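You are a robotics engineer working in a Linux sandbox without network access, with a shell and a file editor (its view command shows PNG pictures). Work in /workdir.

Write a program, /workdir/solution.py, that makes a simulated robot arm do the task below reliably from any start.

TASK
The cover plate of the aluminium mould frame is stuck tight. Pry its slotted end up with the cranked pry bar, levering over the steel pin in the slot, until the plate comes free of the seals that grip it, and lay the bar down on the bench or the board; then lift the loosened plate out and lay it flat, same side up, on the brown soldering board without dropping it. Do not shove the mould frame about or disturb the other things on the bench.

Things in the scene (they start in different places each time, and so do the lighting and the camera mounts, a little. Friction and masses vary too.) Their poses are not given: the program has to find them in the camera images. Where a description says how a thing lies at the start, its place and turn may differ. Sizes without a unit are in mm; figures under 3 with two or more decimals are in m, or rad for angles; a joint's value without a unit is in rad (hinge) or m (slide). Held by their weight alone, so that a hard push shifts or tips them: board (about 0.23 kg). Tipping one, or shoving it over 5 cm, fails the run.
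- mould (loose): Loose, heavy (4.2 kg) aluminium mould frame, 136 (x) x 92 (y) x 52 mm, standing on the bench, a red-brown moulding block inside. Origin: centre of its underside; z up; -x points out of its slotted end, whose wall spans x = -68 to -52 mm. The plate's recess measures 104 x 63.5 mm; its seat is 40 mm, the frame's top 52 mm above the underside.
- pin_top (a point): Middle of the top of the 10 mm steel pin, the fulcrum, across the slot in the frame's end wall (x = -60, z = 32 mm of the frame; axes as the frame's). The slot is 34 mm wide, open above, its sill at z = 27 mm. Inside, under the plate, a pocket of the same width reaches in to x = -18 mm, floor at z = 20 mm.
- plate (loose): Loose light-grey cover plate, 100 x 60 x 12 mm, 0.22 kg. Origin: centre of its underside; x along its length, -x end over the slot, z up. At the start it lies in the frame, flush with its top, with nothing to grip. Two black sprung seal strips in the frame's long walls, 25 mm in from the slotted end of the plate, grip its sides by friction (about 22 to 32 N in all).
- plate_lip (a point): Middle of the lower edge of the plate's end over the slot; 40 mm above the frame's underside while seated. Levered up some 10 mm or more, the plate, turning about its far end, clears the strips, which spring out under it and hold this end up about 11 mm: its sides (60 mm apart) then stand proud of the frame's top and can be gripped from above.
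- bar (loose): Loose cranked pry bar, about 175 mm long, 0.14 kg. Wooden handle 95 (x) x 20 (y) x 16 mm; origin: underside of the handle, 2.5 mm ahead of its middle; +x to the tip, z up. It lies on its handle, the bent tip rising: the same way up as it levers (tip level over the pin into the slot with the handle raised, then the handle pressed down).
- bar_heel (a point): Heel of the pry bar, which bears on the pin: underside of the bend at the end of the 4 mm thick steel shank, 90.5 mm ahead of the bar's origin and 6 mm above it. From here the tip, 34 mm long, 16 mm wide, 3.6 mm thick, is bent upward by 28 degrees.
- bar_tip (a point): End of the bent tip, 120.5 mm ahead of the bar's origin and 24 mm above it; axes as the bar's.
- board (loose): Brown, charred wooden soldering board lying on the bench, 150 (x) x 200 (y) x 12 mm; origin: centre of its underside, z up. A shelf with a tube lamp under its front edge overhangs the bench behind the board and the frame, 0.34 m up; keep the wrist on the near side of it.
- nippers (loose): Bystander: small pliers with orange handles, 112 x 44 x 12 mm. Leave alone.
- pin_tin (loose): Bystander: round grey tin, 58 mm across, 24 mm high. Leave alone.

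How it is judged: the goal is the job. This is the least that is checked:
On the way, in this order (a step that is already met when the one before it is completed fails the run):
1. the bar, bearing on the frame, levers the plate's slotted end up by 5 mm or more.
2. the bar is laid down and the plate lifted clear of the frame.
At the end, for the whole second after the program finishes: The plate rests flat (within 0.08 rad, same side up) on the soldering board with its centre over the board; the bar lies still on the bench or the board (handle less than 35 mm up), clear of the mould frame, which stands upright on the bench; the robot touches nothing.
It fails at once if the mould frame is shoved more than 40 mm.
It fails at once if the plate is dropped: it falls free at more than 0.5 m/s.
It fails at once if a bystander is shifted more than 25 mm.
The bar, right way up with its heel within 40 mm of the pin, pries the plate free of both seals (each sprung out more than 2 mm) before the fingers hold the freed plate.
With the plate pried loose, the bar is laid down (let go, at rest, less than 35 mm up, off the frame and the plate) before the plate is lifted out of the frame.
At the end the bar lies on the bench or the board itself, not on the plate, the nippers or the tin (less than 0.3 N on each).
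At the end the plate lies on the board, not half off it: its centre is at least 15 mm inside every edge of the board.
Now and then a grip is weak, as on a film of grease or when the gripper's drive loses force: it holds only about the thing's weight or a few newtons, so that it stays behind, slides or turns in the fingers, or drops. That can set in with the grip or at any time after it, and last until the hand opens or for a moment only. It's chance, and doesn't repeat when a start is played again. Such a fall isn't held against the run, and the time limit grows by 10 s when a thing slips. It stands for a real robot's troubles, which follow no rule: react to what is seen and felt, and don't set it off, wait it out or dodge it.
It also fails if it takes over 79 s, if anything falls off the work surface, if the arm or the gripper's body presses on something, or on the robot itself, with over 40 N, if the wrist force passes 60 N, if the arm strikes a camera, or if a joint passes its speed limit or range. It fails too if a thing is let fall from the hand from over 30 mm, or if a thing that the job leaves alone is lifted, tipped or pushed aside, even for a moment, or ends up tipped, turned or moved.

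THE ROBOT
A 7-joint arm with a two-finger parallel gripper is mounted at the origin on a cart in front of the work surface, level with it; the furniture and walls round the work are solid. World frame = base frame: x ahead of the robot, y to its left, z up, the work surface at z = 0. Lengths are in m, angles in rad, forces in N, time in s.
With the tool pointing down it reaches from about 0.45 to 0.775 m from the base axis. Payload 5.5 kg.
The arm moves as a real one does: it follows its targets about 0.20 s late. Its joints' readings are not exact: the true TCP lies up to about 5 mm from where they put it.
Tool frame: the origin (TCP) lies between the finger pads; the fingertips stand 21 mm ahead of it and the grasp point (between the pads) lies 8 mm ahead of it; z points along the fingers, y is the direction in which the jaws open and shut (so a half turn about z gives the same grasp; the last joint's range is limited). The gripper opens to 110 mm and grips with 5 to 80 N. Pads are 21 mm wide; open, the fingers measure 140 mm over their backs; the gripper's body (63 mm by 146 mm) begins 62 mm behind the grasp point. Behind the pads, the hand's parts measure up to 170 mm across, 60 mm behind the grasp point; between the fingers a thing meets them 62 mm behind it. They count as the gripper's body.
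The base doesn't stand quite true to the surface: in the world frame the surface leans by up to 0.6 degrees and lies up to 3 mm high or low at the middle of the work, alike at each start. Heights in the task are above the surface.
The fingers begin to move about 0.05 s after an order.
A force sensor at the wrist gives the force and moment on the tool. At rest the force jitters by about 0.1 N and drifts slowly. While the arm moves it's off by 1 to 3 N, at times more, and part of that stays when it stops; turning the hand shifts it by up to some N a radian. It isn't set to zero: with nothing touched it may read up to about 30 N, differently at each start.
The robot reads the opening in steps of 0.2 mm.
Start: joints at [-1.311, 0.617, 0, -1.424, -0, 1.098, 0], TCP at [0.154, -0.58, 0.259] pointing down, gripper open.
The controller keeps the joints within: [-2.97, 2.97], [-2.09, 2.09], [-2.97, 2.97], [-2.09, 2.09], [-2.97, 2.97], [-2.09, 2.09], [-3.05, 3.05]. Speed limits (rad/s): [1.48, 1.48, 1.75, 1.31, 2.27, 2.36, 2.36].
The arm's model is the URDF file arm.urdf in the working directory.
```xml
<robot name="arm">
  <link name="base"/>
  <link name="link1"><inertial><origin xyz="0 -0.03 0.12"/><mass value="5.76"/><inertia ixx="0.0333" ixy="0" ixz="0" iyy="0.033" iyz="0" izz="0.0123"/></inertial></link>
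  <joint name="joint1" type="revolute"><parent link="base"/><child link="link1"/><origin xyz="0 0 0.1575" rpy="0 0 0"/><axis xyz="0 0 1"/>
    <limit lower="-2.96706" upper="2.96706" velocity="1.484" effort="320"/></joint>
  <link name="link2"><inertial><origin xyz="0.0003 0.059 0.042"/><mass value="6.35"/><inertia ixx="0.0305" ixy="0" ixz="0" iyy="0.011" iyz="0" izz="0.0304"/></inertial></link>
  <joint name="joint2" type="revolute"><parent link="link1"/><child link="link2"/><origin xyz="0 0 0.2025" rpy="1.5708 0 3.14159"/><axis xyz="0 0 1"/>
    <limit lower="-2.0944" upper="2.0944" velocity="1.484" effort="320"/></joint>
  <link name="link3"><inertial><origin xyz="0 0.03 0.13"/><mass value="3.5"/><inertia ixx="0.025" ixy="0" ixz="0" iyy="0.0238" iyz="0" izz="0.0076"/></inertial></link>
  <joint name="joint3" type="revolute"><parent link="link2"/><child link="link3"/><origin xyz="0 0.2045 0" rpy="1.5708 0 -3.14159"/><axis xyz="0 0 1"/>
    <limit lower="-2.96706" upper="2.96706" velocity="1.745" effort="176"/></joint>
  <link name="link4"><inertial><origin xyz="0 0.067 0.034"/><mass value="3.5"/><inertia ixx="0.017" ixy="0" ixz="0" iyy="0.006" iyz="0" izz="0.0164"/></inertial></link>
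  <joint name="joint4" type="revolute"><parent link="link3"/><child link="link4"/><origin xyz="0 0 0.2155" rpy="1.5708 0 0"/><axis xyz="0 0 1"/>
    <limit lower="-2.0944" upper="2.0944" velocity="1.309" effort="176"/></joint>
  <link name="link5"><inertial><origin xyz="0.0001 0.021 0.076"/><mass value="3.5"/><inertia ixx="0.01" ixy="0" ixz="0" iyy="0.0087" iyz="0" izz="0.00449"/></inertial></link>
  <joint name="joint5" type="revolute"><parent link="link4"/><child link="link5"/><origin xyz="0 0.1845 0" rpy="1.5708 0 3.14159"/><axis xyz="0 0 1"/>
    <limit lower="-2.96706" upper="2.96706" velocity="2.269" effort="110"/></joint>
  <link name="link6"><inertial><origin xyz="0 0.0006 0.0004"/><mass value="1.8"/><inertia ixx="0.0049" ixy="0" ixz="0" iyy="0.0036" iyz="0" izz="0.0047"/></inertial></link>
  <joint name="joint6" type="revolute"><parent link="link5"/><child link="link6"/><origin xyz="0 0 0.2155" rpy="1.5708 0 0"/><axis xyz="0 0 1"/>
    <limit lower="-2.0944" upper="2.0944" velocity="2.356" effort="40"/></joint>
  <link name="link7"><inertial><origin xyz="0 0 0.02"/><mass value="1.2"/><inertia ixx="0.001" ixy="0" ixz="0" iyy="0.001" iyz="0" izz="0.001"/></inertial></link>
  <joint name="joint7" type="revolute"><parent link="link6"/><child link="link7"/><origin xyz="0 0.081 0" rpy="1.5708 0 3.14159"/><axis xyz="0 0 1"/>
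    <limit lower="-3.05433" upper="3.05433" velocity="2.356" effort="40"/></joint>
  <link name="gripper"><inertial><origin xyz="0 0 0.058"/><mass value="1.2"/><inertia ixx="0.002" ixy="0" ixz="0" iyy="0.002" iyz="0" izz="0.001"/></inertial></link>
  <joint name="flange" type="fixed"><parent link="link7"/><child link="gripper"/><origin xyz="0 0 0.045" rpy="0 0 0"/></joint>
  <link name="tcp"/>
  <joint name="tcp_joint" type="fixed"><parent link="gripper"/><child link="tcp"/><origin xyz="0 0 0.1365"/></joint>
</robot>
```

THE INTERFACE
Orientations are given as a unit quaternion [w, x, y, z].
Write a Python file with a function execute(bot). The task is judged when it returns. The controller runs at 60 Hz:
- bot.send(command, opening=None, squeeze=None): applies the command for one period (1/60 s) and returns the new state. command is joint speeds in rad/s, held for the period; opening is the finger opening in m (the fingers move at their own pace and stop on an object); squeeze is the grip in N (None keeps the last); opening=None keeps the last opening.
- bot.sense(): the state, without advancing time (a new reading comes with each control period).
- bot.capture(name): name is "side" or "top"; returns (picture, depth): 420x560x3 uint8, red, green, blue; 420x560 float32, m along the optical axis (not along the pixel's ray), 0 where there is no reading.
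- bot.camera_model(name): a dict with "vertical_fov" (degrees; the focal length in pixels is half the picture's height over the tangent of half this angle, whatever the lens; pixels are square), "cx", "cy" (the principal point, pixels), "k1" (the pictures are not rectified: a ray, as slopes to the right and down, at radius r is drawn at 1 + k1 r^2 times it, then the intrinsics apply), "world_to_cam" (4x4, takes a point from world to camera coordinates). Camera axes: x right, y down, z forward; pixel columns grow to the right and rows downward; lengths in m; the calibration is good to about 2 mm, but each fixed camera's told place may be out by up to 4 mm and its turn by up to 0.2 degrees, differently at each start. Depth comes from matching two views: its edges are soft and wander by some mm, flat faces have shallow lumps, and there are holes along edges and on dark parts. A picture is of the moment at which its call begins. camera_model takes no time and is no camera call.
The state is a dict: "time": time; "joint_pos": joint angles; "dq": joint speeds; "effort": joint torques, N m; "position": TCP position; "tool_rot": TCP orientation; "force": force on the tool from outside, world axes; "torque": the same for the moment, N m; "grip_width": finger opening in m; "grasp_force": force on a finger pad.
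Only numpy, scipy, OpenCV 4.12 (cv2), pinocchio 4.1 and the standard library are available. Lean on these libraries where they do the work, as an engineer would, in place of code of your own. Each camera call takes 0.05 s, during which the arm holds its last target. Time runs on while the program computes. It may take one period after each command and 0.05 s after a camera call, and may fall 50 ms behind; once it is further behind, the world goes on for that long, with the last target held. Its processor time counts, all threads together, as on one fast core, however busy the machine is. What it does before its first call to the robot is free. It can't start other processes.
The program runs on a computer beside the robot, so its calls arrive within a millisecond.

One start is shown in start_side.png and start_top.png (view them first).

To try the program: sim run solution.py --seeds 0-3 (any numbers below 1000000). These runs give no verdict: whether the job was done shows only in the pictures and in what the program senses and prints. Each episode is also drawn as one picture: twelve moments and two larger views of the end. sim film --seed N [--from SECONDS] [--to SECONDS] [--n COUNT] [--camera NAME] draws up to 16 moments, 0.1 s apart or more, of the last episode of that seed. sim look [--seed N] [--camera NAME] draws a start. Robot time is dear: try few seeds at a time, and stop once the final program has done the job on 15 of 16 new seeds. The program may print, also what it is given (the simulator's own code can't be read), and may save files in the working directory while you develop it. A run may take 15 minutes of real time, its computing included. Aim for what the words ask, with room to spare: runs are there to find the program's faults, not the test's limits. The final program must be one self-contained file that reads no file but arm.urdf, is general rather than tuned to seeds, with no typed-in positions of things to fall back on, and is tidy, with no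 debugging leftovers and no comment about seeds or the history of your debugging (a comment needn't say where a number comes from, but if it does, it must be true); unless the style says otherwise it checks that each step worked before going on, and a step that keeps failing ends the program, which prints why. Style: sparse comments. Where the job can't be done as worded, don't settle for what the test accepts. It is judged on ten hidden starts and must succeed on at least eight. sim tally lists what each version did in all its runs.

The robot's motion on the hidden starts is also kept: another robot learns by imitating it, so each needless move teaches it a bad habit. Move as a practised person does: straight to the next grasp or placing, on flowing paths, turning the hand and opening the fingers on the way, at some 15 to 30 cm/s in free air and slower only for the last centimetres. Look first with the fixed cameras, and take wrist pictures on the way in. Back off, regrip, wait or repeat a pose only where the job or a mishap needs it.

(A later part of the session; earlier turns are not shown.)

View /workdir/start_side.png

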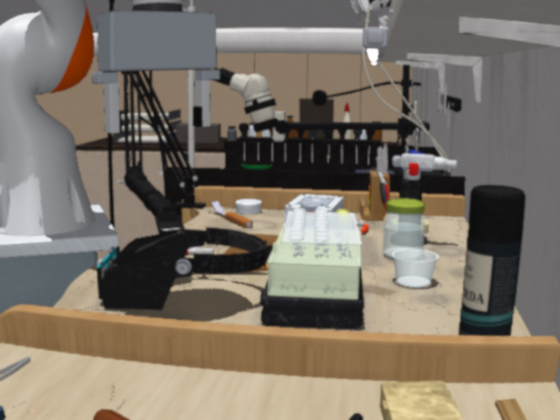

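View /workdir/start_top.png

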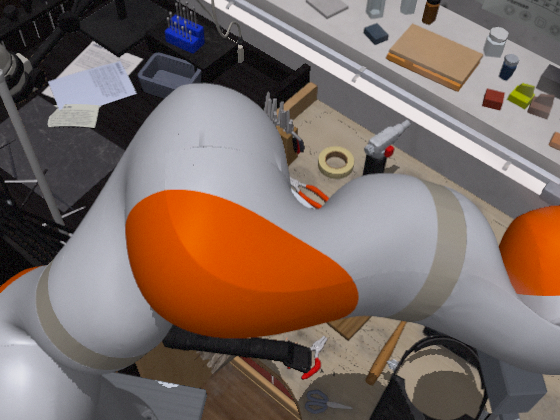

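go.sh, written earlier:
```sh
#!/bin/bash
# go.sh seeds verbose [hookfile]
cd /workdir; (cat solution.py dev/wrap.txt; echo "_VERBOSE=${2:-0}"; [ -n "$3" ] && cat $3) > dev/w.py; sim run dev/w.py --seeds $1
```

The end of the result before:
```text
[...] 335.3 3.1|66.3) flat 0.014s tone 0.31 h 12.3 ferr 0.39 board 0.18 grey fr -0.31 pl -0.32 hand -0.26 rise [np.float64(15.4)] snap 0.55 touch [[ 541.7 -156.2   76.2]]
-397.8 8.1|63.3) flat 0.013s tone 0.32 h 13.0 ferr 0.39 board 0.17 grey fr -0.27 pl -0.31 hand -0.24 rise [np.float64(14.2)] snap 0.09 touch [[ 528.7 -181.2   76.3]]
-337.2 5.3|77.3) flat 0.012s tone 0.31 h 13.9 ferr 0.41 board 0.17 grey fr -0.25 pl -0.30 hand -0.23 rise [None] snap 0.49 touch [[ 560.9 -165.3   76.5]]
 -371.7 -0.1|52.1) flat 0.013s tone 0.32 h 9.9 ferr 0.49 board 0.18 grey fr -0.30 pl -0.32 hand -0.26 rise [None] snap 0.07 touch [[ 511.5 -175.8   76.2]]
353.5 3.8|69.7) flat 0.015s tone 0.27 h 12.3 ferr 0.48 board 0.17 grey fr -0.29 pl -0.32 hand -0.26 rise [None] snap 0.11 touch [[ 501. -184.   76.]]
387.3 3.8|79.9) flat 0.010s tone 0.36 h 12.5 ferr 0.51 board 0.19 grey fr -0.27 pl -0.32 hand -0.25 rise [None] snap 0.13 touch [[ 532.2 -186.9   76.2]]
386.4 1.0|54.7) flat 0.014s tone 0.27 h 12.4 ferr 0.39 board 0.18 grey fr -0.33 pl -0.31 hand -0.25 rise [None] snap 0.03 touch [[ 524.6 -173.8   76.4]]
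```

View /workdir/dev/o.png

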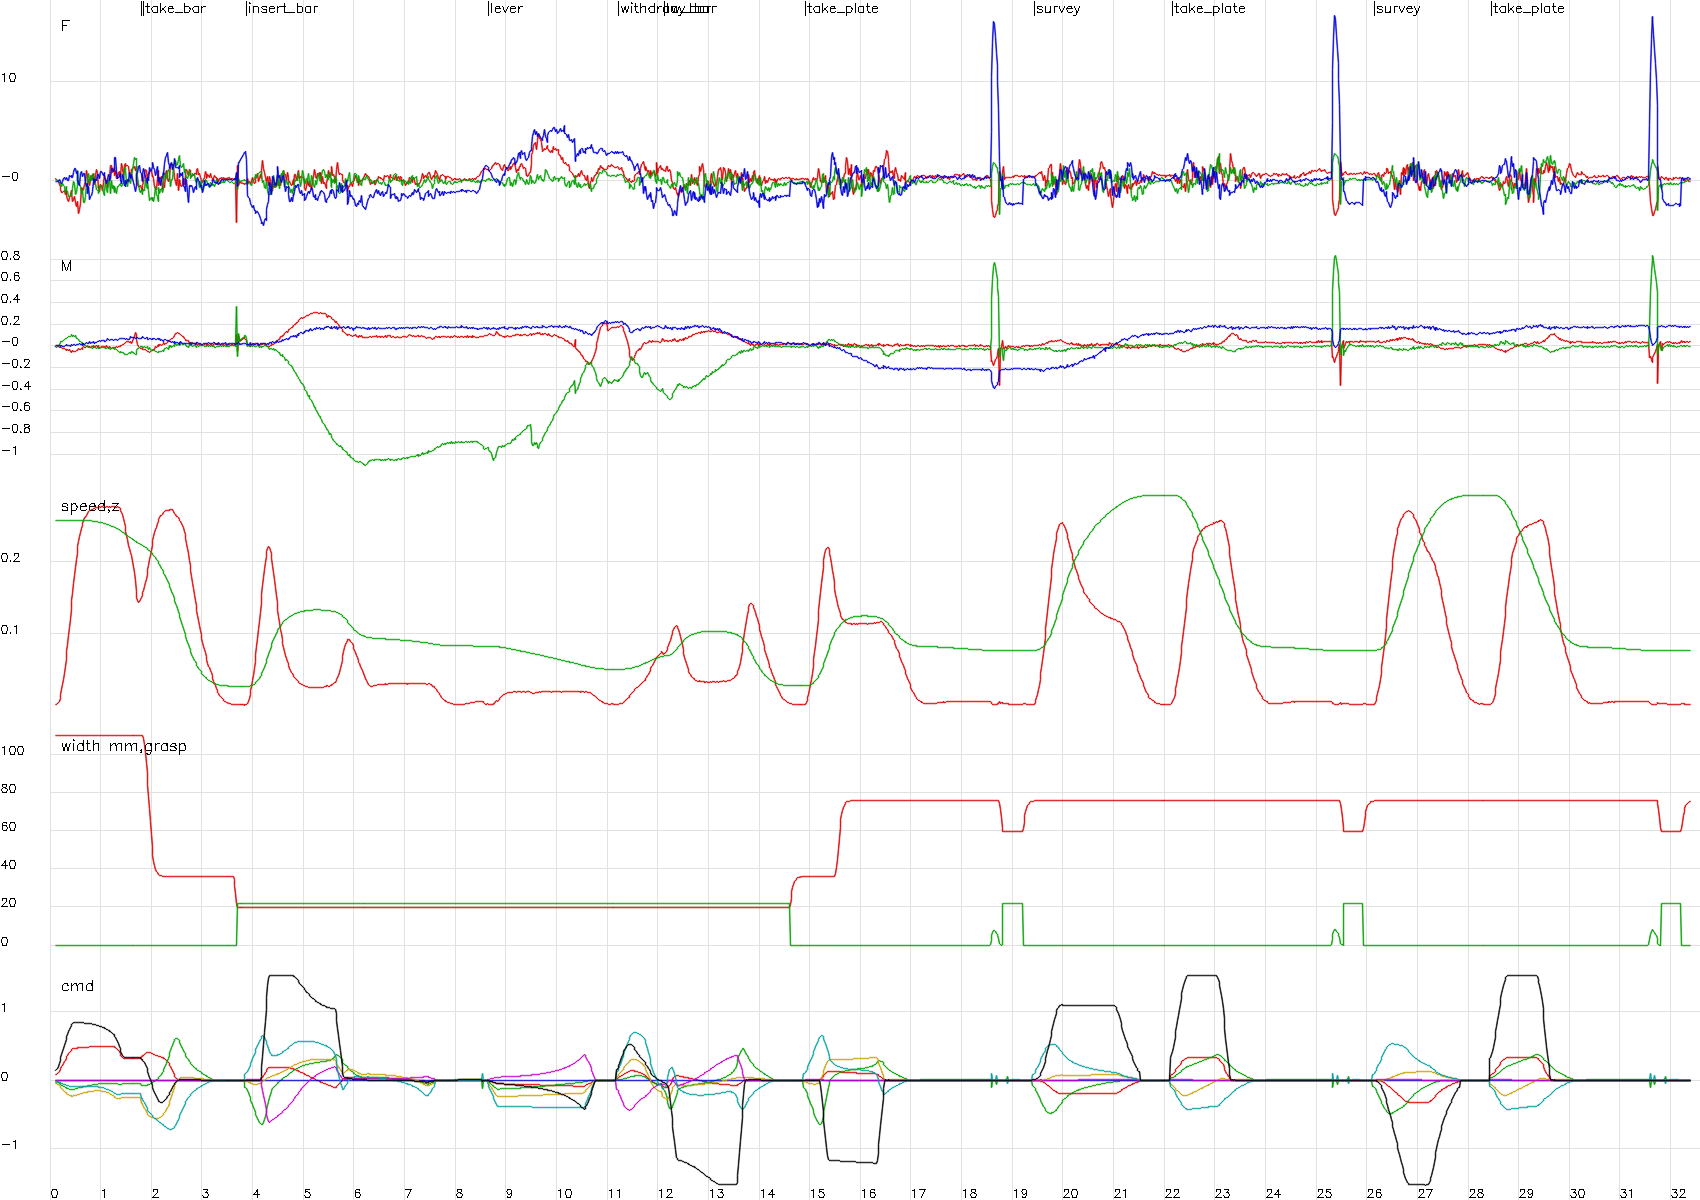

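```bash
cd /workdir; cat > dev/a17.py <<'E'
import sys;sys.path.insert(0,'/workdir')
from solution import *
import pickle
np.set_printoptions(precision=1,suppress=True,linewidth=200)
R=[]
for f in (2,7,8,9,10,11,12,13,16,19,21,23,27,29,31,32,33,34):
    log,pics,ev=pickle.load(open(f'dev/r{f}.pkl','rb'));cam=Camera(pics[1][1]);v0=View(cam,*pics[1][2:]);fr=v0.frame();o=[]
    for s,m,c,d in pics[1:]:
        if not(s['position'][2]<.04 or s['time']<2):continue
        v=View(cam,c,d,v0.bench);T=pin.SE3(pin.Quaternion(*s['tool_rot']).matrix(),s['position']);r=v.hand(T)
        if not r:continue
        e=r[0]+r[1]*r[2];px=cam.project(T.act(np.array([0,-.06,-.1]))).astype(int)
        H=v.height[px[1]-40:px[1]+40,px[0]-40:px[0]+40];k=cv2.erode(np.uint8(abs(H)<.006),np.ones((5,5)))>0
        o.append(((e[2]-fr.translation[2]+.0033)*1e3,H[k].mean()*1e3))
    o=np.array(o);L=np.array([[l[1]['force'][2],-l[1]['torque']@fr.rotation[:,1]] for l in log if l[2]=='lever'])[-72:]
    print(f,o[:,0],o[:,1],'mean',o[1:].mean(0),'tilt',v0.bench.rotation[2,:2]*1e3,'jolt',(L[:-3]-L[3:]).max(0)*[1,10]);R.append([*o[1:].mean(0),v0.bench.rotation[2,0]*1e3])
R=np.array(R);print(R.mean(0),R.std(0),np.corrcoef(R.T)[0])
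log=pickle.load(open('dev/r34.pkl','rb'))[0];print([round(l[1]['grasp_force'],1) for l in log if l[2]=='insert_bar'][::25])
E
python3 dev/a17.py
```

```text
2 [-0.3  0.5] [-0.3 -0.5] mean [ 0.5 -0.5] tilt [ 4.  -5.4] jolt [1.1 3.2]
7 [2.1 1.7 2.7] [-0.  -0.5 -0.7] mean [ 2.2 -0.6] tilt [  5.7 -11.3] jolt [1.2 3.7]
8 [ 3.6  1.9 -0.4] [-1.  -0.1  0.4] mean [0.7 0.1] tilt [ 3.4 -5.9] jolt [5.6 8.9]
9 [1.9 2.7 0.3] [ 0.   0.1 -0.6] mean [ 1.5 -0.2] tilt [ 6.1 -5.8] jolt [1.9 5.3]
10 [-0.3 -2.6 -0.9 -2.8] [-0.6 -0.3 -0.1 -0.1] mean [-2.1 -0.2] tilt [ 9.8 -7.5] jolt [1.4 0.9]
11 [-1.5 -1.4 -1.3 -1.3] [ 0.5 -0.1  0.6  0.1] mean [-1.3  0.2] tilt [10.2 -6.9] jolt [2.4 0.9]
12 [ 2.  -0.2 -2.5 -1.2] [ 0.1  0.9  0.1 -0.2] mean [-1.3  0.3] tilt [ 5.7 -6. ] jolt [3.5 1.2]
13 [ 0.8  1.4  1.7 -0.5] [ 0.3 -0.1  0.3  0.4] mean [0.9 0.2] tilt [ 5.4 -1.8] jolt [7.4 7.2]
16 [0.1 0.4 1.7 0.7] [-0.2 -1.1 -1.1 -1.1] mean [ 0.9 -1.1] tilt [ 4.4 -5.9] jolt [5.2 1.1]
19 [ 1.4 -3.3 -1.4 -3.7] [-1.3  0.4 -0.3 -0.8] mean [-2.8 -0.3] tilt [ 8.5 -4.9] jolt [4.4 1.1]
21 [2.1 2.3 3.  2.7] [-1.2 -0.4 -0.7 -0.8] mean [ 2.6 -0.7] tilt [ 5.1 -7.2] jolt [2.8 5.5]
23 [-1.4 -2.5 -2.1 -0.8 -2.2 -1.  -2.3] [-0.2 -1.1 -1.5 -0.8 -1.9 -0.5 -1.2] mean [-1.8 -1.2] tilt [ 8.1 -6.2] jolt [3.8 0.9]
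27 [ 0.3  1.6  0.9 -1.8  1.3  1.5  2.6] [-0.7 -0.3 -1.2 -0.9 -0.5 -0.8 -1.3] mean [ 1.  -0.8] tilt [ 5.8 -6. ] jolt [3.9 4.9]
29 [2.6 0.7 1.9 2.  0.9 1.2] [-1.1 -0.3 -0.   0.2 -0.1 -0.4] mean [ 1.4 -0.1] tilt [ 6.9 -4.3] jolt [8.3 6.6]
31 [ 1.1 -1.4 -1.7 -1.2] [-1.2  0.2  0.2 -0.2] mean [-1.5  0.1] tilt [ 6.3 -4.1] jolt [1.9 0.7]
32 [-0.4 -3.5 -3.9 -0.7] [-0.6 -0.3 -0.  -0.1] mean [-2.7 -0.1] tilt [10.1 -6.7] jolt [3.1 1.1]
33 [ 1.5 -2.9 -1.8 -1.5] [-1.  -0.7 -1.1 -0.9] mean [-2.1 -0.9] tilt [ 8.  -9.5] jolt [3.5 1.3]
34 [0.7 2.9 2.3 1.7] [-1.3 -0.6 -0.1  0.3] mean [ 2.3 -0.1] tilt [ 3.7 -4.7] jolt [8.4 2.3]
[-0.1 -0.3  6.5] [1.8 0.4 2.1] [ 1.  -0.1 -0.8]
[22.0, 21.2, 21.1, 21.1, 21.1, 21.2, 21.2, 21.2, 21.2, 21.2, 21.2, 21.2, 21.2, 21.2, 21.2, 0.0]
```

```bash
cd /workdir; PYTHONPATH=dev python3 - <<'E'
from ed import *
rep("FLOOR = 0.005  # the fingertips stay above this in the arm's own frame\n","BENCH_LEVEL = 0.003  # height of the bench's middle by the arm's own readings, alike at each start\n")
between("    def hand(self","        points, normals = camera.outline(tool",'''    def hand(self, tool):
        """How far the gripper's body shows from where `tool` puts it, and the line of sight; None if it is not clear."""
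        camera = self.camera
        side = np.sign(tool.actInv(camera.origin)[1])
''')
rep('''        error, sideways = np.zeros(3)''','''        sight = unit(points.mean(0) - camera.origin)
        error, sideways = np.zeros(3)''')
between("        along = np.median((self.points(camera.project(faces","\n    def screws","        return error, sight\n")
between("            across, along, sight = seen","        return view",'''            error, sight = seen
            offset = arm.offset + error
            arm.offset = offset + sight * (self.bench.translation[2] - BENCH_LEVEL - offset[2]) / sight[2]
''')
rep("if not self.ranges:","if not arm.offset.any():")
rep("self.ranges, self.tins = [], []","self.tins = []")
between("        lowest = apply(grasp, fingertips(0","        arm.opening = self.gape\n        unsure","")
rep('''        else:
            self.look(register=True)
        self.bar_laid = False
        self.close_on("bar", BAR_WEIGHT)''','''        self.bar_laid = False
        self.close_on("bar")''')
rep('''        if unsure:
            arm.touch_down''','''        self.hanging = arm.force[2] - BAR_WEIGHT
        if unsure:
            arm.touch_down''')
rep('''    def close_on(self, name, weight):
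        arm = self.arm
        self.hanging = arm.force[2] - weight
''','''    def close_on(self, name):
        arm = self.arm
''')
rep('self.close_on("plate", PLATE_WEIGHT)','self.close_on("plate")')
rep("        if arm.touch_down(creep + 0.006, 0.005, 1.5):","        self.hanging = arm.force[2] - PLATE_WEIGHT\n        if arm.touch_down(creep + 0.005, 0.004, 1.5):")
rep("creep = 0.004 if propped else 0.012","creep = 0.003 if propped else 0.01")
rep("        view = self.look(register=True)\n        self.bar_laid","        view = self.look()\n        self.bar_laid")
rep("the gripper's body in the pictures.","the gripper's body and the bench in the pictures.")
rep('''    def on_plane(self''','''    def cloud(self, depth):
        return self.origin + self.pixel_rays[depth > 0] * depth[depth > 0, None]

    def on_plane(self''')
rep('''        self.camera = Camera(bot.camera_model("top"))
        self.shelf = self.find_shelf()
''','''        self.camera, self.side_camera = (Camera(bot.camera_model(name)) for name in ("top", "side"))
        self.first_side_depth = bot.capture("side")[1]
        self.shelf = self.find_shelf()
''')
rep('''        rise = self.look().plate_rise(self.frame)
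''','''        rise = self.plate_rise()
''')
rep('''    def lever(self):''','''    def plate_rise(self):
        """The plate's rise as the top camera sees it, or else the side camera; None if both views are blocked."""
        rise = self.look().plate_rise(self.frame)
        if rise is not None:
            return rise
        tops = []
        for depth in (self.bot.capture("side")[1], self.first_side_depth):
            points = apply(self.frame.inverse(), self.side_camera.cloud(depth))
            heights = points[(abs(points - [-0.03, 0, 0.06]) < [0.015, 0.03, 0.02]).all(1), 2]
            if len(heights) < 40:
                return None
            tops.append(np.percentile(heights, 85))
        return 1.2 * (tops[0] - tops[1])

    def lever(self):''')
rep("(0.007 if jolt else 0.0105)","(0.007 if jolt else 0.01)")
save()
s=open('dev/wrap.txt').read().replace("'survey choose_grip","'survey plate_rise choose_grip").replace("shows_metal plate_rise","shows_metal").replace("'tins','bar_roll',","");open('dev/wrap.txt','w').write(s)
s=open('dev/mc.py').read().replace("j.ranges=[0]","j.arm.offset=np.ones(3)*1e-9");open('dev/mc.py','w').write(s)
E
python3 - <<'E'
from solution import *
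import pickle
R=[]
for f in (2,7,8,9,10,11,12,13,16,19,21,23,27,29,31,32,33,34):
    log,pics,ev=pickle.load(open(f'dev/r{f}.pkl','rb'));v=View(Camera(pics[1][1]),*pics[1][2:]);fr=v.frame()
    tz=[l[1]['position'][2] for l in log if l[2]=='take_plate' and l[1]['grasp_force']>0][0]
    R.append(v.bench.translation[2]-(fr.translation[2]+.073-tz))
print(np.round(np.array(R)*1e3,1),np.mean(R),np.std(R))
v=View(v.camera,pics[1][2]*0+100,pics[1][3])
for f in (v.frame,v.plate,v.board,lambda:v.bar(fr),v.tins,lambda:v.hand(LOOKOUT)):
    try:print(f())
    except Trouble as e:print(e)
E
dev/go.sh 18-19 0
```

```text
[3.6 4.2 3.7 3.3 2.7 2.6 3.5 2.7 3.5 2.7 3.7 2.9 3.4 2.8 2.9 2.7 3.3 3.6] 0.0032105511412664077 0.0004708221591262839
the mould frame is not in sight
the plate is hidden or lies upside down
the soldering board is not in sight
the bar is not in sight
[]
None
seed 18: ran (24.85 s, 0.05 s of it while the program computed)
  peaks (forces smoothed over 0.04 s; joint_speed as a share of its limit): {'wrist_N': 11.96, 'joint_speed': 0.64}
  printed:
    1.72-1.72 frame (510.6 -174.4 -0.5|-0.3 -0.3 4.6) 
    1.75-1.75 bar (388.2 -211.0 -1.1|-0.3 0.3 100.8) flat 
    1.78-1.78 choose_grip  (26.0 0.0 25.0|180.0 -0.0 0.0) (0.0 0.0 0.0|0.0 -0.0 0.0)
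    6.15-6.15 shows_handle True 
    7.87-8.50 touch_down True heel (-58.3 0.0 32.3|-0.0 29.0 0.0)
    10.98-11.07 plate_rise 10.8 
    14.80-14.80 shows_handle True 
    17.10-18.32 touch_down True (-1.4 0.0 72.8|180.0 -0.0 180.0)
    20.85-21.98 touch_down True plate (0.0 -0.1 12.3|0.0 -0.0 -47.6)
    23.45-23.45 shows_metal True 
    Done: the plate lies on the board and the bar on the bench.
    log 35 gaps []
seed 19: ran (24.38 s, 0.05 s of it while the program computed)
  peaks (forces smoothed over 0.04 s; joint_speed as a share of its limit): {'wrist_N': 12.46, 'joint_speed': 0.64}
  printed:
    1.72-1.72 frame (502.0 -180.8 3.4|-0.5 -0.4 18.5) 
    1.75-1.75 bar (383.2 -169.8 2.1|-0.6 0.4 91.3) flat 
    1.78-1.78 choose_grip  (24.5 0.0 25.7|180.0 -4.0 0.0) (0.0 0.0 0.0|0.0 -0.0 0.0)
    6.03-6.03 shows_handle True 
    7.75-8.43 touch_down True heel (-58.3 0.0 32.0|-0.0 29.0 0.0)
    10.92-11.00 plate_rise 9.8 
    14.43-14.43 shows_handle True 
    16.58-17.82 touch_down True (-1.4 0.1 72.7|-180.0 0.0 -0.0)
    20.28-21.50 touch_down True plate (-0.0 -0.1 11.9|-0.0 -0.0 -51.2)
    22.98-22.98 shows_metal True 
    Done: the plate lies on the board and the bar on the bench.
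    log 36 gaps []
seed 18 drawn, picture: /workdir/pics/film_44_18.png
seed 19 drawn, picture: /workdir/pics/film_44_19.png
2 run
```

```bash
cd /workdir && cat solution.py
```

```bash
cd /workdir && sim tally | tail -30; cat dev/go.sh
```

```text
"""Pry the mould's cover plate loose, lay the bar down and move the plate to the soldering board.

All poses are in the top camera's idea of the world. The arm is registered to it by finding
the gripper's body and the bench in the pictures.
"""
import itertools
from contextlib import suppress

import cv2
import numpy as np
import pinocchio as pin
from scipy.interpolate import BSpline, CubicSpline
from scipy.ndimage import map_coordinates, uniform_filter1d
from scipy.optimize import least_squares
from scipy.spatial.distance import cdist

cv2.setNumThreads(1)


class Trouble(Exception):
    """A step did not work, but may on another try."""


class DeadEnd(Exception):
    """The job cannot be finished."""


def grid(*axes):
    return np.array(list(itertools.product(*axes)), float)


def shift(x=0.0, y=0.0, z=0.0):
    return pin.SE3(np.eye(3), np.array([x, y, z], float))


def turn(axis, angle):
    return pin.SE3(pin.utils.rotate(axis, float(angle)), np.zeros(3))


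def apply(pose, points):
    return np.asarray(points) @ pose.rotation.T + pose.translation


def unit(v):
    return v / np.linalg.norm(v)


def pose_from(origin, x, z):
    y = unit(np.cross(z, x))
    return pin.SE3(np.column_stack([np.cross(y, unit(z)), y, unit(z)]), np.array(origin, float))


def heading(pose):
    return np.arctan2(pose.rotation[1, 0], pose.rotation[0, 0])


def pitch(pose):
    return np.arcsin(-pose.rotation[2, 0])


def at_height(pose, z):
    return shift(z=z - pose.translation[2]) * pose


DT = 1 / 60
DEG = np.pi / 180
UP = np.array([0.0, 0.0, 1.0])
DOWN = turn("x", np.pi)
TRIES, REPEATS = 6, 3

SQUEEZE = 22
FINGERTIP = 0.021
PAD_HALF = 0.0105
FINGER_THICK = 0.015
BENCH_LEVEL = 0.003  # height of the bench's middle by the arm's own readings, alike at each start
HAND_BODY = grid((-0.024, 0.024), (-0.072, 0.072), (-0.123, -0.055))
WRIST_BALLS = np.array([[0, 0, 0.2155, 0.072], [0, 0.062, 0.2155, 0.052]])  # centres on link 5, and radii
# Hand poses that leave the top camera's view free: one on the way in, two for after a mishap.
LOOKOUT, *STANDOFFS = (shift(*place) * turn("z", yaw * DEG) * DOWN for place, yaw in (
    ((0.39, -0.36, 0.23), 85), ((0.43, -0.32, 0.29), 70), ((0.5, -0.15, 0.3), 70)))

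FRAME_HALF = np.array([0.068, 0.046])
FRAME_TOP = 0.052
FRAME_SCREWS = grid((-0.060, 0.060), (-0.0385, 0.0385), [0])
SLOT_FACE = grid((-0.061, -0.058, -0.055), np.linspace(-0.012, 0.012, 7), [FRAME_TOP])
PIN_AXIS = shift(-0.060, 0, 0.027)
PIN_RADIUS = 0.005

PLATE_SIZE = (0.1, 0.06)
PLATE_THICK = 0.012
PLATE_WEIGHT = 2.2
PLATE_SCREWS = grid((-0.038, 0.038), (-0.021, 0.021), [0])
PLATE_FACE = grid(np.linspace(-0.043, 0.043, 12), np.linspace(-0.023, 0.023, 7), [PLATE_THICK])
PLATE_PROPPED = shift(0.051, 0, 0.04) * turn("y", np.arcsin(0.11)) * shift(-0.05)

BOARD_HALF = np.array([0.075, 0.1])
BOARD_TOP = 0.012

TIN_RADIUS = 0.029
TIN_TOP = 0.024

CRANK = 28 * DEG
HEEL = shift(0.0905, 0, 0.006)
BLADE = HEEL * turn("y", -CRANK)
HANDLE = grid((-0.05, 0.045), (-0.01, 0.01), (0, 0.016))
SHANK = grid((0.055, 0.09), (-0.008, 0.008), (0.006, 0.01))
TIP = apply(BLADE, grid((0, 0.035), (-0.008, 0.008), (0, 0.0036)))
BLADE_FACE = apply(BLADE, grid(np.linspace(0, 0.027, 7), (-0.003, 0, 0.003), [0.0036]))
BAR_POINTS = np.vstack([grid(np.linspace(-0.05, 0.045, 5), (-0.01, 0.01), [0]), SHANK[::2], TIP[2::2]])
BAR_BALANCE = 0.026
BAR_WEIGHT = 1.4
HANDLE_WIDTH = 0.02


class Camera:
    def __init__(self, model):
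        self.focal = 210 / np.tan(np.radians(model["vertical_fov"]) / 2)
        self.centre = np.array([model["cx"], model["cy"]])
        self.k1 = model["k1"]
        self.from_world = pin.SE3(np.array(model["world_to_cam"]))
        self.origin = self.from_world.actInv(np.zeros(3))
        self.pixel_rays = self.rays(np.dstack(np.meshgrid(np.arange(560), np.arange(420)))).astype(np.float32)

    def rays(self, pixels):
        drawn = (pixels - self.centre) / self.focal
        drawn2 = r2 = (drawn**2).sum(-1, keepdims=True)
        for _ in range(5):
            r2 = drawn2 / (1 + self.k1 * r2) ** 2
        return np.concatenate([drawn / (1 + self.k1 * r2), np.ones_like(r2)], -1) @ self.from_world.rotation

    def project(self, points):
        local = apply(self.from_world, points)
        slope = local[..., :2] / local[..., 2:]
        return slope * (1 + self.k1 * (slope**2).sum(-1, keepdims=True)) * self.focal + self.centre

    def cloud(self, depth):
        return self.origin + self.pixel_rays[depth > 0] * depth[depth > 0, None]

    def on_plane(self, pixels, plane):
        """Where the pixels' rays meet z = 0 of a pose, in that pose's coordinates."""
        rays, origin = self.rays(pixels) @ plane.rotation, plane.actInv(self.origin)
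        return origin - rays * origin[2] / rays[..., 2:]

    def outline(self, pose, corners):
        """Points on a convex body's silhouette and their outward normals in the picture."""
        pixels = self.project(apply(pose, corners))
        ring = cv2.convexHull(pixels.astype(np.float32), returnPoints=False)[:, 0]
        points, normals = [], []
        for a, b in zip(ring, np.roll(ring, -1)):
            side = np.linspace(corners[a], corners[b], int(np.linalg.norm(corners[b] - corners[a]) / 0.0025) + 1)[1:-1]
            du, dv = unit(pixels[b] - pixels[a])
            points.append(side)
            normals.append(np.tile([dv, -du], (len(side), 1)))
        return np.vstack(points), np.vstack(normals)


def sample(image, pixels):
    if image.ndim == 3:
        return np.stack([sample(image[..., c], pixels) for c in range(3)], -1)
    return map_coordinates(image, [pixels[..., 1], pixels[..., 0]], order=1, mode="nearest", output=float)


def blobs(mask, least):
    mask = cv2.morphologyEx(mask.astype(np.uint8), cv2.MORPH_OPEN, np.ones((3, 3)))
    _, labels, stats, _ = cv2.connectedComponentsWithStats(mask, connectivity=4)
    for i in np.flatnonzero(stats[1:, 4] >= least) + 1:
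        x, y, w, h = stats[i, :4]
        yield np.argwhere(labels[y:y + h, x:x + w] == i)[:, ::-1] + [x, y]


def fit_plane(points, gates):
    centre, normal = np.median(points, 0), UP
    for gate in gates:
        near = points[abs((points - centre) @ normal) < gate]
        centre = near.mean(0)
        normal = np.linalg.eigh(np.cov(near.T))[1][:, 0]
    return pose_from(centre, [1, 0, 0], normal * np.sign(normal[2]))


class View:
    """One picture. Colours are log ratios relative to the bench, which shadows hardly change."""

    def __init__(self, camera, picture, depth, bench=None):
        self.camera = camera
        self.picture = picture
        nearby = cv2.blur(depth, (7, 7)) / np.maximum(cv2.blur(np.float32(depth > 0), (7, 7)), 1e-3)
        self.depth = cv2.blur(np.where(depth > 0, depth, nearby), (3, 3))
        x, y, z = (camera.pixel_rays[..., i] * self.depth + float(camera.origin[i]) for i in range(3))
        self.in_reach = abs(cv2.magnitude(x, y) - 0.55) < 0.25
        if bench is None:
            low = np.flatnonzero(self.in_reach & (abs(z) < 0.02))[::5]
            bench = fit_plane(np.array([x.flat[low], y.flat[low], z.flat[low]], float).T, (0.006, 0.004, 0.003, 0.003))
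        self.bench = bench
        a, b, c, d = bench.inverse().homogeneous[2].tolist()
        self.height = a * x + b * y + c * z + d
        level = np.flatnonzero(self.in_reach & (abs(self.height) < 0.003))[::9]
        red, green, blue = cv2.split(cv2.LUT(picture, np.log(np.arange(4, 260, dtype=np.float32))))
        self.redness, self.yellowness = (cv2.GaussianBlur(ratio - np.median(ratio.flat[level]), (0, 0), 0.7)
                                         for ratio in (red - green, green - blue))
        self.grey = np.clip((self.redness + self.yellowness) / -0.22, 0, 1)

    def points(self, pixels):
        return self.camera.origin + self.camera.rays(pixels) * sample(self.depth, pixels)[..., None]

    def edges(self, points, normals, inside, reach):
        """Sub-pixel borders of the `inside` map along the normals, and which of them are clear."""
        line = self.camera.project(points)[:, None] + normals[:, None] * np.arange(-reach, reach + 0.1, 0.5)[:, None]
        jump = sample(inside, line - 1.5 * normals[:, None]) - sample(inside, line + 1.5 * normals[:, None])
        found = line[np.arange(len(line)), jump.argmax(1)]
        steps = np.linspace(-2, 2, 9)
        for _ in range(2):
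            profile = sample(self.picture, found[:, None] + normals[:, None] * steps[:, None])
            weight = (np.diff(profile, axis=1) ** 2).sum(-1) + 1e-6
            found = found + normals * (weight @ (steps[1:] - 0.25) / weight.sum(1))[:, None]
        return found, jump.max(1) > 0.6

    def hand(self, tool):
        """How far the gripper's body shows from where `tool` puts it, and the line of sight; None if it is not clear."""
        camera = self.camera
        side = np.sign(tool.actInv(camera.origin)[1])
        points, normals = camera.outline(tool, HAND_BODY)
        exposed = points[:, 1] * side > 0.035
        points, normals = apply(tool, points[exposed]), normals[exposed]
        sight = unit(points.mean(0) - camera.origin)
        error, sideways = np.zeros(3), 0.01 * pose_from(camera.origin, UP, sight).rotation[:, :2]
        for reach in (8, 3):
            found, clear = self.edges(points + error, normals, self.grey, reach)
            if np.linalg.eigvalsh(normals[clear].T @ normals[clear])[0] < 3:
                return None
            error = sideways @ least_squares(
                lambda step: ((camera.project(points + sideways @ step) - found) * normals).sum(1)[clear],
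                np.zeros(2), loss="soft_l1", f_scale=0.3, max_nfev=15).x
        return error, sight

    def screws(self):
        green = cv2.GaussianBlur(self.picture[..., 1] + np.float32(4), (0, 0), 0.6)
        around = cv2.morphologyEx(green, cv2.MORPH_CLOSE, cv2.getStructuringElement(cv2.MORPH_ELLIPSE, (7, 7)))
        dark = 1 - green / around
        score = cv2.blur(dark, (3, 3))
        peaks = (score == cv2.dilate(score, np.ones((5, 5)))) & (score > 0.3) & (around > 55) & self.in_reach
        peaks &= (abs(self.height - 0.06) < 0.056) & (cv2.blur(self.grey, (5, 5)) > 0.25)
        pixels = np.argwhere(peaks)[:, ::-1].astype(float)
        disc = grid(*[np.arange(-2.5, 3, 0.5)] * 2)
        disc = disc[np.hypot(*disc.T) <= 2.5]
        for _ in range(4):
            weight = sample(dark, pixels[:, None] + disc) ** 2
            pixels += weight @ disc / weight.sum(1, keepdims=True)
        return pixels

    def frame(self):
        pixels = self.screws()
        pixels = pixels[sample(self.height, pixels) > 0.02]
        spots = self.camera.on_plane(pixels, self.bench * shift(z=FRAME_TOP)) @ [1, 1j, 0]
        pattern = np.vstack([FRAME_SCREWS, PLATE_SCREWS]) @ [1, 1j, 0]
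        model = found = []
        for diagonal in (pattern[3] - pattern[0], pattern[2] - pattern[1]):
            for i, j in np.argwhere(abs(abs(spots[:, None] - spots) - abs(diagonal)) < 0.004):
                guess = (spots[i] + spots[j]) / 2 + pattern * unit((spots[j] - spots[i]) / diagonal)
                gaps = abs(guess[:, None] - spots)
                hit = gaps.min(1) < 0.0025
                if hit.sum() > len(model):
                    model, found = pattern[hit], spots[gaps.argmin(1)][hit]
        if len(model) < 4:
            raise Trouble("the mould frame is not in sight")
        spin = unit(np.vdot(model - model.mean(), found))
        centre = found.mean() - spin * model.mean()
        pose = self.bench * shift(centre.real, centre.imag) * turn("z", np.angle(spin))

        def slotted(candidate):
            slot = self.camera.project(apply(candidate, SLOT_FACE))
            return sample(self.redness, slot).mean() - 20 * np.median(sample(self.height, slot))

        return max(pose, pose * turn("z", np.pi), key=slotted)

    def plate(self):
        pixels = self.screws()
        spots = self.points(pixels)
        diagonals = np.argwhere(abs(cdist(spots, spots) - 2 * np.linalg.norm(PLATE_SCREWS[0])) < 0.015)
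        middles = pixels[diagonals].mean(1)
        fits = []
        for (a, d), (b, c) in diagonals[np.argwhere(cdist(middles, middles) < 2)]:
            length, width = spots[c] - spots[a], spots[b] - spots[a]
            if a > d or abs(np.linalg.norm(width) - 0.042) > 0.012 or np.cross(length, width)[2] <= 0:
                continue
            corners = pixels[[a, b, c, d]]
            inner = self.points(pixels[a] + grid(*[np.linspace(0.1, 0.9, 9)] * 2) @ (corners[1:3] - pixels[a]))
            guess = pose_from(inner.mean(0), length, np.cross(length, width))

            def misfit(step):
                top = guess * pin.exp6(step)
                return np.append((self.camera.project(apply(top, PLATE_SCREWS)) - corners) / 0.2,
                                 apply(top.inverse(), inner)[:, 2] / 0.006)

            fit = least_squares(misfit, np.zeros(6), loss="soft_l1", max_nfev=30)
            fits.append((fit.cost, guess * pin.exp6(fit.x) * shift(z=-PLATE_THICK)))
        cost, pose = min(fits, key=lambda fit: fit[0], default=(np.inf, None))
        if cost > 25:
            raise Trouble("the plate is hidden or lies upside down")
        return pose

    def board(self):
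        brown = (abs(cv2.blur(self.redness, (3, 3)) - 0.24) < 0.16) & (abs(self.height - BOARD_TOP) < 0.012)
        brown = cv2.morphologyEx(np.uint8(brown & self.in_reach), cv2.MORPH_OPEN, np.ones((15, 15)))
        for pixels in blobs(brown, 2500):
            rim = self.camera.on_plane(cv2.convexHull(pixels.astype(np.int32))[:, 0], self.bench * shift(z=BOARD_TOP))
            centre, size, angle = cv2.minAreaRect(rim[:, :2].astype(np.float32))
            if np.allclose(sorted(size), 2 * BOARD_HALF, atol=0.03):
                return self.bench * shift(*centre) * turn("z", (angle + 90 * (size[0] > size[1])) * DEG)
        raise Trouble("the soldering board is not in sight")

    def tins(self):
        """Centres of the round grey lids in sight."""
        lids = blobs((abs(self.height - TIN_TOP) < 0.008) & (self.grey > 0.4) & self.in_reach, 300)
        spots = (self.camera.on_plane(pixels, self.bench * shift(z=TIN_TOP)) for pixels in lids)
        return [self.bench.act(s.mean(0)) for s in spots if np.allclose(2 * s[:, :2].std(0), TIN_RADIUS, atol=0.006)]

    def bar(self, frame):
        """The bar's pose and how it lies: "flat" on the bench, in the "slot", or "askew"."""
        pixels, rough = self.handle()
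        if np.median(sample(self.height, pixels)) < 0.0165:
            middle = self.camera.on_plane(pixels, self.bench * shift(z=0.008)).mean(0)
            guess = self.bench * shift(*middle) * turn("z", heading(rough)) * shift(0.001)
            return self.fit_bar(pixels, guess, guess, (0.003, 0.01, 1e-4, 1e-3, 1e-3, 0.2)), "flat"
        heel = frame.actInv(rough * HEEL)
        seated = shift(0.002, 0, PIN_RADIUS) * PIN_AXIS * turn("y", pitch(heel))
        if np.linalg.norm(heel.translation - seated.translation) < 0.022 and abs(heading(heel)) < 0.3:
< truncated lines 327-637 >
... :3])) - WRIST_BALLS[:, 3]).min()
            cost += (np.maximum([(abs(q[3]) - 2) / 0.1, (0.3 - q[5]) / 0.2, (0.04 - shelf_gap) / 0.02], 0) ** 2).sum()
        return cost

    def in_slot(self, dip, short, gap=0.0025):
        """The bar with its tip dipping by `dip` degrees, its heel `short` of the pin and `gap` above it."""
        return self.frame * PIN_AXIS * turn("y", dip * DEG) * shift(-short, 0, PIN_RADIUS + gap) * BLADE.inverse()

    def choose_grip(self, bar, stages):
        """The easiest grip for all stages. Close to the base the hand may also have to cant the bar on its edge."""
        options = []
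        for lean, back, roll in grid(np.arange(-16, 17, 4) * DEG, (0, 0.015, 0.035, 0.055), (0, -4 * DEG, 4 * DEG)):
            tips = shift(BAR_BALANCE - back, 0, 0.004 + PAD_HALF * abs(np.sin(lean)))
            options.append((2 * abs(lean) + 60 * back + 25 * abs(roll), tips * turn("y", lean) * shift(z=FINGERTIP) * DOWN,
                            shift(z=abs(roll) * HANDLE_WIDTH / 2) * turn("x", roll)))
        least = np.inf
        for cost, grip, cant in sorted(options, key=lambda option: option[0]):
            if cost < least and self.clearance(apply(bar * grip, fingertips(HANDLE_WIDTH, self.gape))) > 0.001:
                lying = [pose * cant for pose in (bar, shift(z=0.06) * bar, self.bar_home)]
                cost += self.strain([pose * grip for pose in lying + stages])
                if cost < least:
                    least, self.grip, self.cant = cost, grip, cant
        if least == np.inf:
            raise Trouble("there is no way to grip the bar")

    def arc(self, start, goal):
        """Two poses that carry the bar from start to goal as low as the frame allows."""
        for z in np.arange(0.07, 0.16, 0.01):
            ends = [at_height(pose, max(z, pose.translation[2] + 0.01)) for pose in (start, goal)]
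            between = (pin.SE3.Interpolate(*ends, s) * self.grip.inverse() for s in np.linspace(0.1, 0.9, 9))
            if self.clearance(np.vstack([apply(bar, BAR_POINTS) for bar in between]), 0.012) > 0.02:
                break
        return ends

    def take_bar(self, bar, lie):
        arm = self.arm
        self.span = HANDLE_WIDTH
        stages = [(7, 0.058), (7, 0.012), (-12, 0), (-30.5, 0, -0.003), (-14, 0.052, 0.015)]  # in, down and out again
        self.choose_grip(bar, [] if lie == "askew" else [self.in_slot(*stage) for stage in stages])
        bar = bar * self.cant
        grasp = bar * self.grip
        arm.opening = self.gape
        unsure = 0.0 if lie == "flat" else 0.015
        route = [arm.fk(arm.q + 0.25 * arm.dq), shift(z=0.11) * grasp, shift(z=0.04) * grasp, shift(z=unsure) * grasp]
        if arm.move(route, arm.pushed(12, UP)):
            raise Trouble("the fingers met something on the way to the bar")
        self.hanging = arm.force[2] - BAR_WEIGHT
        if unsure:
            arm.touch_down(unsure, 0.008, 3)
        self.bar_laid = False
        self.close_on("bar")
        if not unsure:
            self.look(register=True)
        self.grip = bar.actInv(arm.pose)
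        self.grip.translation[1] = 0  # the jaws centre the handle

    def bar_in_hand(self):
        bar = self.arm.pose * self.grip.inverse()
        return self.look().shows_handle(bar)

    def insert_bar(self, wary):
        arm = self.arm
        before, mouth, under = (self.in_slot(7, short) * self.grip for short in (0.058, 0.042, 0.012))
        if arm.move([shift(z=0.02) * arm.target, *self.arc(arm.target, before), before, mouth], self.lost, end=0.02):
            raise Trouble("the bar slipped out of the fingers")
        if wary and not self.bar_in_hand():
            fault = "the bar shifted in the fingers"
        elif arm.move([under, self.in_slot(1, -0.0015, 0.002) * self.grip], arm.pushed(8), speed=0.03):
            fault = "the bar's tip did not go under the plate"
        elif arm.force[2] - self.hanging > 2.5:
            return
        elif arm.touch_down(0.007, 0.006, 1.0):
            self.hanging = np.median(arm.forces[-25:-8], 0)[2]
            return
        else:
            fault = "the bar gave way instead of bearing on the pin"
            pivot = shift(self.grip.translation[0], 0, 0.01)
            self.grip = pivot * turn("y", 3.5 * DEG) * pivot.inverse() * self.grip
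            if self.bar_in_hand():
                arm.move([self.rocked(arm.target, 19 * DEG)], arm.pushed(8), spin=0.28)
                arm.fingers(self.gape)  # the bar stays wedged in the slot
                raise Trouble(fault)
        arm.move([mouth, before], arm.pushed(20), speed=0.05)
        self.lay_bar(arm.target, sure=False)
        raise Trouble(fault)

    def handle_angle(self, hand):
        return pitch(self.frame.actInv(hand * self.grip.inverse()))

    def rocked(self, hand, angle):
        """The hand's pose once it has rocked the bar on its heel to this angle of the handle above level."""
        heel = self.grip.actInv(HEEL)
        return hand * heel * turn("y", angle - self.handle_angle(hand)) * heel.inverse()

    def plate_rise(self):
        """The plate's rise as the top camera sees it, or else the side camera; None if both views are blocked."""
        rise = self.look().plate_rise(self.frame)
        if rise is not None:
            return rise
        tops = []
        for depth in (self.bot.capture("side")[1], self.first_side_depth):
            points = apply(self.frame.inverse(), self.side_camera.cloud(depth))
            heights = points[(abs(points - [-0.03, 0, 0.06]) < [0.015, 0.03, 0.02]).all(1), 2]
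            if len(heights) < 40:
                return None
            tops.append(np.percentile(heights, 85))
        return 1.2 * (tops[0] - tops[1])

    def lever(self):
        """Press the handle down, sinking the heel whenever it bears too lightly on the pin."""
        arm = self.arm
        start, jammed = arm.target, arm.pushed(30)
        first, last = self.handle_angle(start), -2 * DEG
        stroke = np.pad(np.linspace(first, last, 2 + int(abs(first - last) / 0.28 / DT)), (6, 26), "edge")
        sink, loads = 0.0, []
        for angle in uniform_filter1d(stroke, 13):
            sink = min(0.004, sink + 0.0015 * DT * np.clip(2.7 - self.support(), 0, 3))
            arm.step(arm.ik(shift(z=-sink) * self.rocked(start, angle), arm.q, 0.01))
            if angle < 10 * DEG:
                loads.append([arm.forces[-1][2], -arm.state["torque"] @ self.frame.rotation[:, 1]])
            if stopped := jammed() or self.lost():
                arm.halt()
                break
        rise = self.plate_rise()
        jolt = any((np.subtract(a, b) > (1.6, 0.15)).any() for a, b in zip(loads, loads[3:]))  # the seals letting go
        self.plate_free = (jolt and not stopped) if rise is None else rise > (0.007 if jolt else 0.01)
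        if stopped or not self.plate_free:
            arm.fingers(self.gape)
            raise Trouble("the levering stroke did not free the plate")

    def withdraw_bar(self):
        arm = self.arm
        eased = shift(z=0.003) * self.rocked(arm.target, 14 * DEG)
        clear, out = (shift(*-distance * self.frame.rotation[:, 0]) * eased for distance in (0.036, 0.054))
        caught = arm.pushed(15)
        if arm.move([eased, clear], lambda: caught() or self.lost(), speed=0.08, spin=0.5, end=0.06):
            raise Trouble("the bar did not come out of the slot")
        return out

    def lay_bar(self, start, sure):
        """Put the bar back by way of `start`. If it may have slid in the fingers, feel for the bench."""
        arm = self.arm
        hover = 0.0008 if sure else 0.012
        goal = shift(z=hover) * self.bar_home * self.cant * self.grip
        route = [start, *self.arc(start, goal), shift(z=0.02) * goal, goal]
        if arm.move(route, lambda: self.support() > 15 or self.lost()):
            raise Trouble("the bar slipped on its way to the bench")
        if not sure:
            arm.touch_down(hover, 0.008, 7)
        arm.fingers(self.gape)
        view = self.look()
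        self.bar_laid = view.shows_handle(self.bar_home) or view.shows_metal(apply(self.bar_home, BLADE_FACE))

    def choose_plate_grasp(self, plate):
        """A grasp with the fingertips level with the plate's top, how far they can sink from there, and the span gripped."""
        options = []
        for quarter, along in itertools.product(range(4), (0.04, -0.04, 0.2, -0.2, 0.35, -0.35)):
            length, span = np.roll(PLATE_SIZE, quarter)
            top = plate * turn("z", quarter * np.pi / 2) * shift(along * length, 0, PLATE_THICK)
            grasp = top * turn("y", -np.clip(pitch(self.bench.actInv(top)), -0.5, 0.5)) * shift(z=FINGERTIP) * DOWN
            twist = np.linalg.norm(pin.log3(self.arm.target.actInv(grasp).rotation))
            bite = self.clearance(apply(grasp, fingertips(span + 0.006, span + 0.016)))
            if bite > 0.004 and twist < 2:
                cost = 2 * abs(along) + 2 * (quarter % 2) + 5 * abs(grasp.rotation[2, 1]) + 0.2 * twist - 10 * min(bite, 0.01)
                options.append((cost, grasp, bite, span))
        for _, grasp, bite, span in sorted(options, key=lambda option: option[0]):
            if self.strain([grasp]) < 4:
                return grasp, bite, span
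        raise Trouble("there is no way to grip the plate")

    def take_plate(self, plate, propped):
        arm = self.arm
        grasp, bite, self.span = self.choose_plate_grasp(plate)
        creep = 0.003 if propped else 0.01
        hover = shift(z=creep - min(bite, PLATE_THICK)) * grasp
        z = max(0.12, hover.translation[2] + 0.04)
        bumped = arm.pushed(12, UP)

        def watch():
            if arm.pose.translation[2] > 0.085:
                arm.opening = self.gape
            return bumped()

        rise = [at_height(arm.target, h) for h in (z - 0.06, z) if h > arm.target.translation[2]]
        if arm.move([*rise, at_height(hover, z), shift(z=0.015) * hover, hover], watch):
            raise Trouble("the fingers met something on the way to the plate")
        self.hanging = arm.force[2] - PLATE_WEIGHT
        if arm.touch_down(creep + 0.005, 0.004, 1.5):
            if propped:
                arm.offset = arm.offset - UP * (self.frame.actInv(arm.pose).translation[2] - FINGERTIP - FRAME_TOP)
            arm.step(arm.ik(shift(z=0.0006) * arm.target, arm.q))
        self.close_on("plate")
        self.grip = plate.actInv(arm.pose)
        seat = arm.target
        if arm.move([shift(z=0.02) * seat], lambda: self.support() < -10 or self.lost(), speed=0.07, end=0.07):
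            if not self.lost():
                arm.move([seat], arm.pushed(20, UP), speed=0.01)
            arm.fingers(self.gape)
            raise Trouble("the plate did not come up with the fingers")

    def lay_plate(self):
        arm = self.arm
        plate = arm.target * self.grip.inverse()
        place = self.board * turn("z", heading(self.board.actInv(plate))) * shift(z=BOARD_TOP)
        hover = shift(z=0.004) * place * self.grip
        z = max(0.125, arm.target.translation[2] + 0.025)
        route = [at_height(arm.target, z), at_height(hover, z - 0.02), hover]
        if arm.move(route, lambda: self.support() > 12 or self.lost(), speed=0.22):
            raise Trouble("the plate slipped on its way to the board")
        arm.touch_down(0.008, 0.005, 6)
        arm.fingers(self.gape)
        arm.move([shift(z=0.08) * arm.target])
        if not self.look().shows_metal(apply(place, PLATE_FACE)):
            raise Trouble("the plate is not where it was laid")

    def on_board(self, plate):
        local = self.board.actInv(plate)
        return (abs(local.translation[:2]) < BOARD_HALF - 0.04).all() and local.rotation[2, 2] > np.cos(0.07)

    def let_go(self):
        """After a mishap, lower what is still in the fingers until it rests on something, and open them."""
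        arm = self.arm
        if arm.opening == 0:
            if not self.lost():
                drop = np.clip(self.clearance(apply(arm.target, fingertips(self.span, self.gape))) - 0.003, 0.0001, 0.1)
                with suppress(Trouble):
                    arm.move([shift(z=-drop) * arm.target], lambda: self.support() > 3.5 or self.lost(), speed=0.009)
            arm.fingers(self.gape)

    def find_plate(self, view):
        """The plate's pose and whether it rests squarely in its recess; also notes whether the seals still hold it."""
        plate = view.plate()
        seat = self.frame.actInv(plate)
        lowest = apply(seat, grid((-0.05, 0.05), [0], [0]))[:, 2].min()
        inside = np.hypot(*seat.translation[:2]) < 0.008 and lowest < FRAME_TOP - PLATE_THICK / 2
        self.plate_free = not inside or abs(pitch(seat)) > (4.5 if self.plate_free else 5.7) * DEG
        square = inside and abs(np.sin(heading(seat))) < 0.05
        return self.frame * PLATE_PROPPED if square else plate, square

    def use_bar(self, bar, lie, fresh):
        self.take_bar(bar, lie)
        if lie == "flat" and not self.plate_free:
            if self.arm.state["grip_width"] < HANDLE_WIDTH - 0.002:
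                raise DeadEnd("the bar has fallen on its side and cannot be used")
            self.insert_bar(wary=fresh)
            lie = "slot"
        if lie == "slot":
            if not self.plate_free:
                self.lever()
            self.lay_bar(self.withdraw_bar(), sure=fresh)
        else:
            self.lay_bar(shift(z=0.04) * self.arm.target, sure=False)
        if not self.bar_done:
            raise Trouble("the bar needs a fresh look")

    def work(self, fresh):
        """Do what is left of the job, judging from a new look. It is `fresh` while nothing has been touched."""
        view = self.survey()
        plate, propped = (self.frame * PLATE_PROPPED, True) if fresh else self.find_plate(view)
        if not self.bar_done:
            bar, lie = view.bar(self.frame)
            self.arm.coast(2)
            if fresh:
                self.bar_home = bar
            self.bar_laid = lie == "flat" and self.clearance(apply(bar, BAR_POINTS), 0.005) > -0.02
            if not self.bar_done:
                self.use_bar(bar, lie, fresh)
        if not self.on_board(plate):
            self.take_plate(plate, propped)
            self.lay_plate()

    def run(self):
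        troubles = []
        while True:
            try:
                return self.work(fresh=self.grip is None)
            except Trouble as trouble:
                troubles.append(str(trouble))
            print(f"Try {len(troubles)}: {troubles[-1]}.")
            if len(troubles) == TRIES or troubles.count(troubles[-1]) == REPEATS:
                raise DeadEnd(troubles[-1])
            self.let_go()


def execute(bot):
    job = Job(bot)
    try:
        job.run()
        print("Done: the plate lies on the board and the bar on the bench.")
    except DeadEnd as reason:
        job.let_go()
        print(f"Giving up: {reason}.")
```

```text
versions 1-16: 27 runs
version 17, dev/w.py: 1 runs, on seeds 13; peak wrist force 20 N, highest fall 36 mm, largest shift of a thing to be left alone 0 mm
version 18, dev/w.py: 1 runs, on seeds 14; peak wrist force 11 N, highest fall 21 mm, largest shift of a thing to be left alone 0 mm
version 19, dev/w.py: 1 runs, on seeds 10; peak wrist force 3 N, highest fall 73 mm, largest shift of a thing to be left alone 0 mm
version 20, dev/w.py: 1 runs, on seeds 13; peak wrist force 12 N, highest fall 54 mm, largest shift of a thing to be left alone 0 mm
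version 21, dev/w.py: 1 runs, on seeds 14; peak wrist force 12 N, highest fall 74 mm, largest shift of a thing to be left alone 0 mm
version 22, dev/w.py: 1 runs, on seeds 10; peak wrist force 45 N, highest fall 73 mm, largest shift of a thing to be left alone 0 mm
version 23, dev/w.py: 1 runs, on seeds 10; peak wrist force 3 N, highest fall 73 mm, largest shift of a thing to be left alone 0 mm
version 24, dev/w.py: 1 runs, on seeds 15; peak wrist force 13 N, highest fall 74 mm, largest shift of a thing to be left alone 0 mm
version 25, dev/w.py: 1 runs, on seeds 10; peak wrist force 3 N, highest fall 73 mm, largest shift of a thing to be left alone 0 mm
version 26, dev/w.py: 2 runs, on seeds 10; peak wrist force 13 N, highest fall 73 mm, largest shift of a thing to be left alone 0 mm
version 27, dev/w.py: 4 runs, on seeds 16-19; peak wrist force 16 N, highest fall 1 mm, largest shift of a thing to be left alone 0 mm
version 28, dev/w.py: 2 runs, on seeds 18-19; peak wrist force 12 N, highest fall 0 mm, largest shift of a thing to be left alone 0 mm
The program as it stands hasn't run.
#!/bin/bash
# go.sh seeds verbose [hookfile]
cd /workdir; (cat solution.py dev/wrap.txt; echo "_VERBOSE=${2:-0}"; [ -n "$3" ] && cat $3) > dev/w.py; sim run dev/w.py --seeds $1
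```

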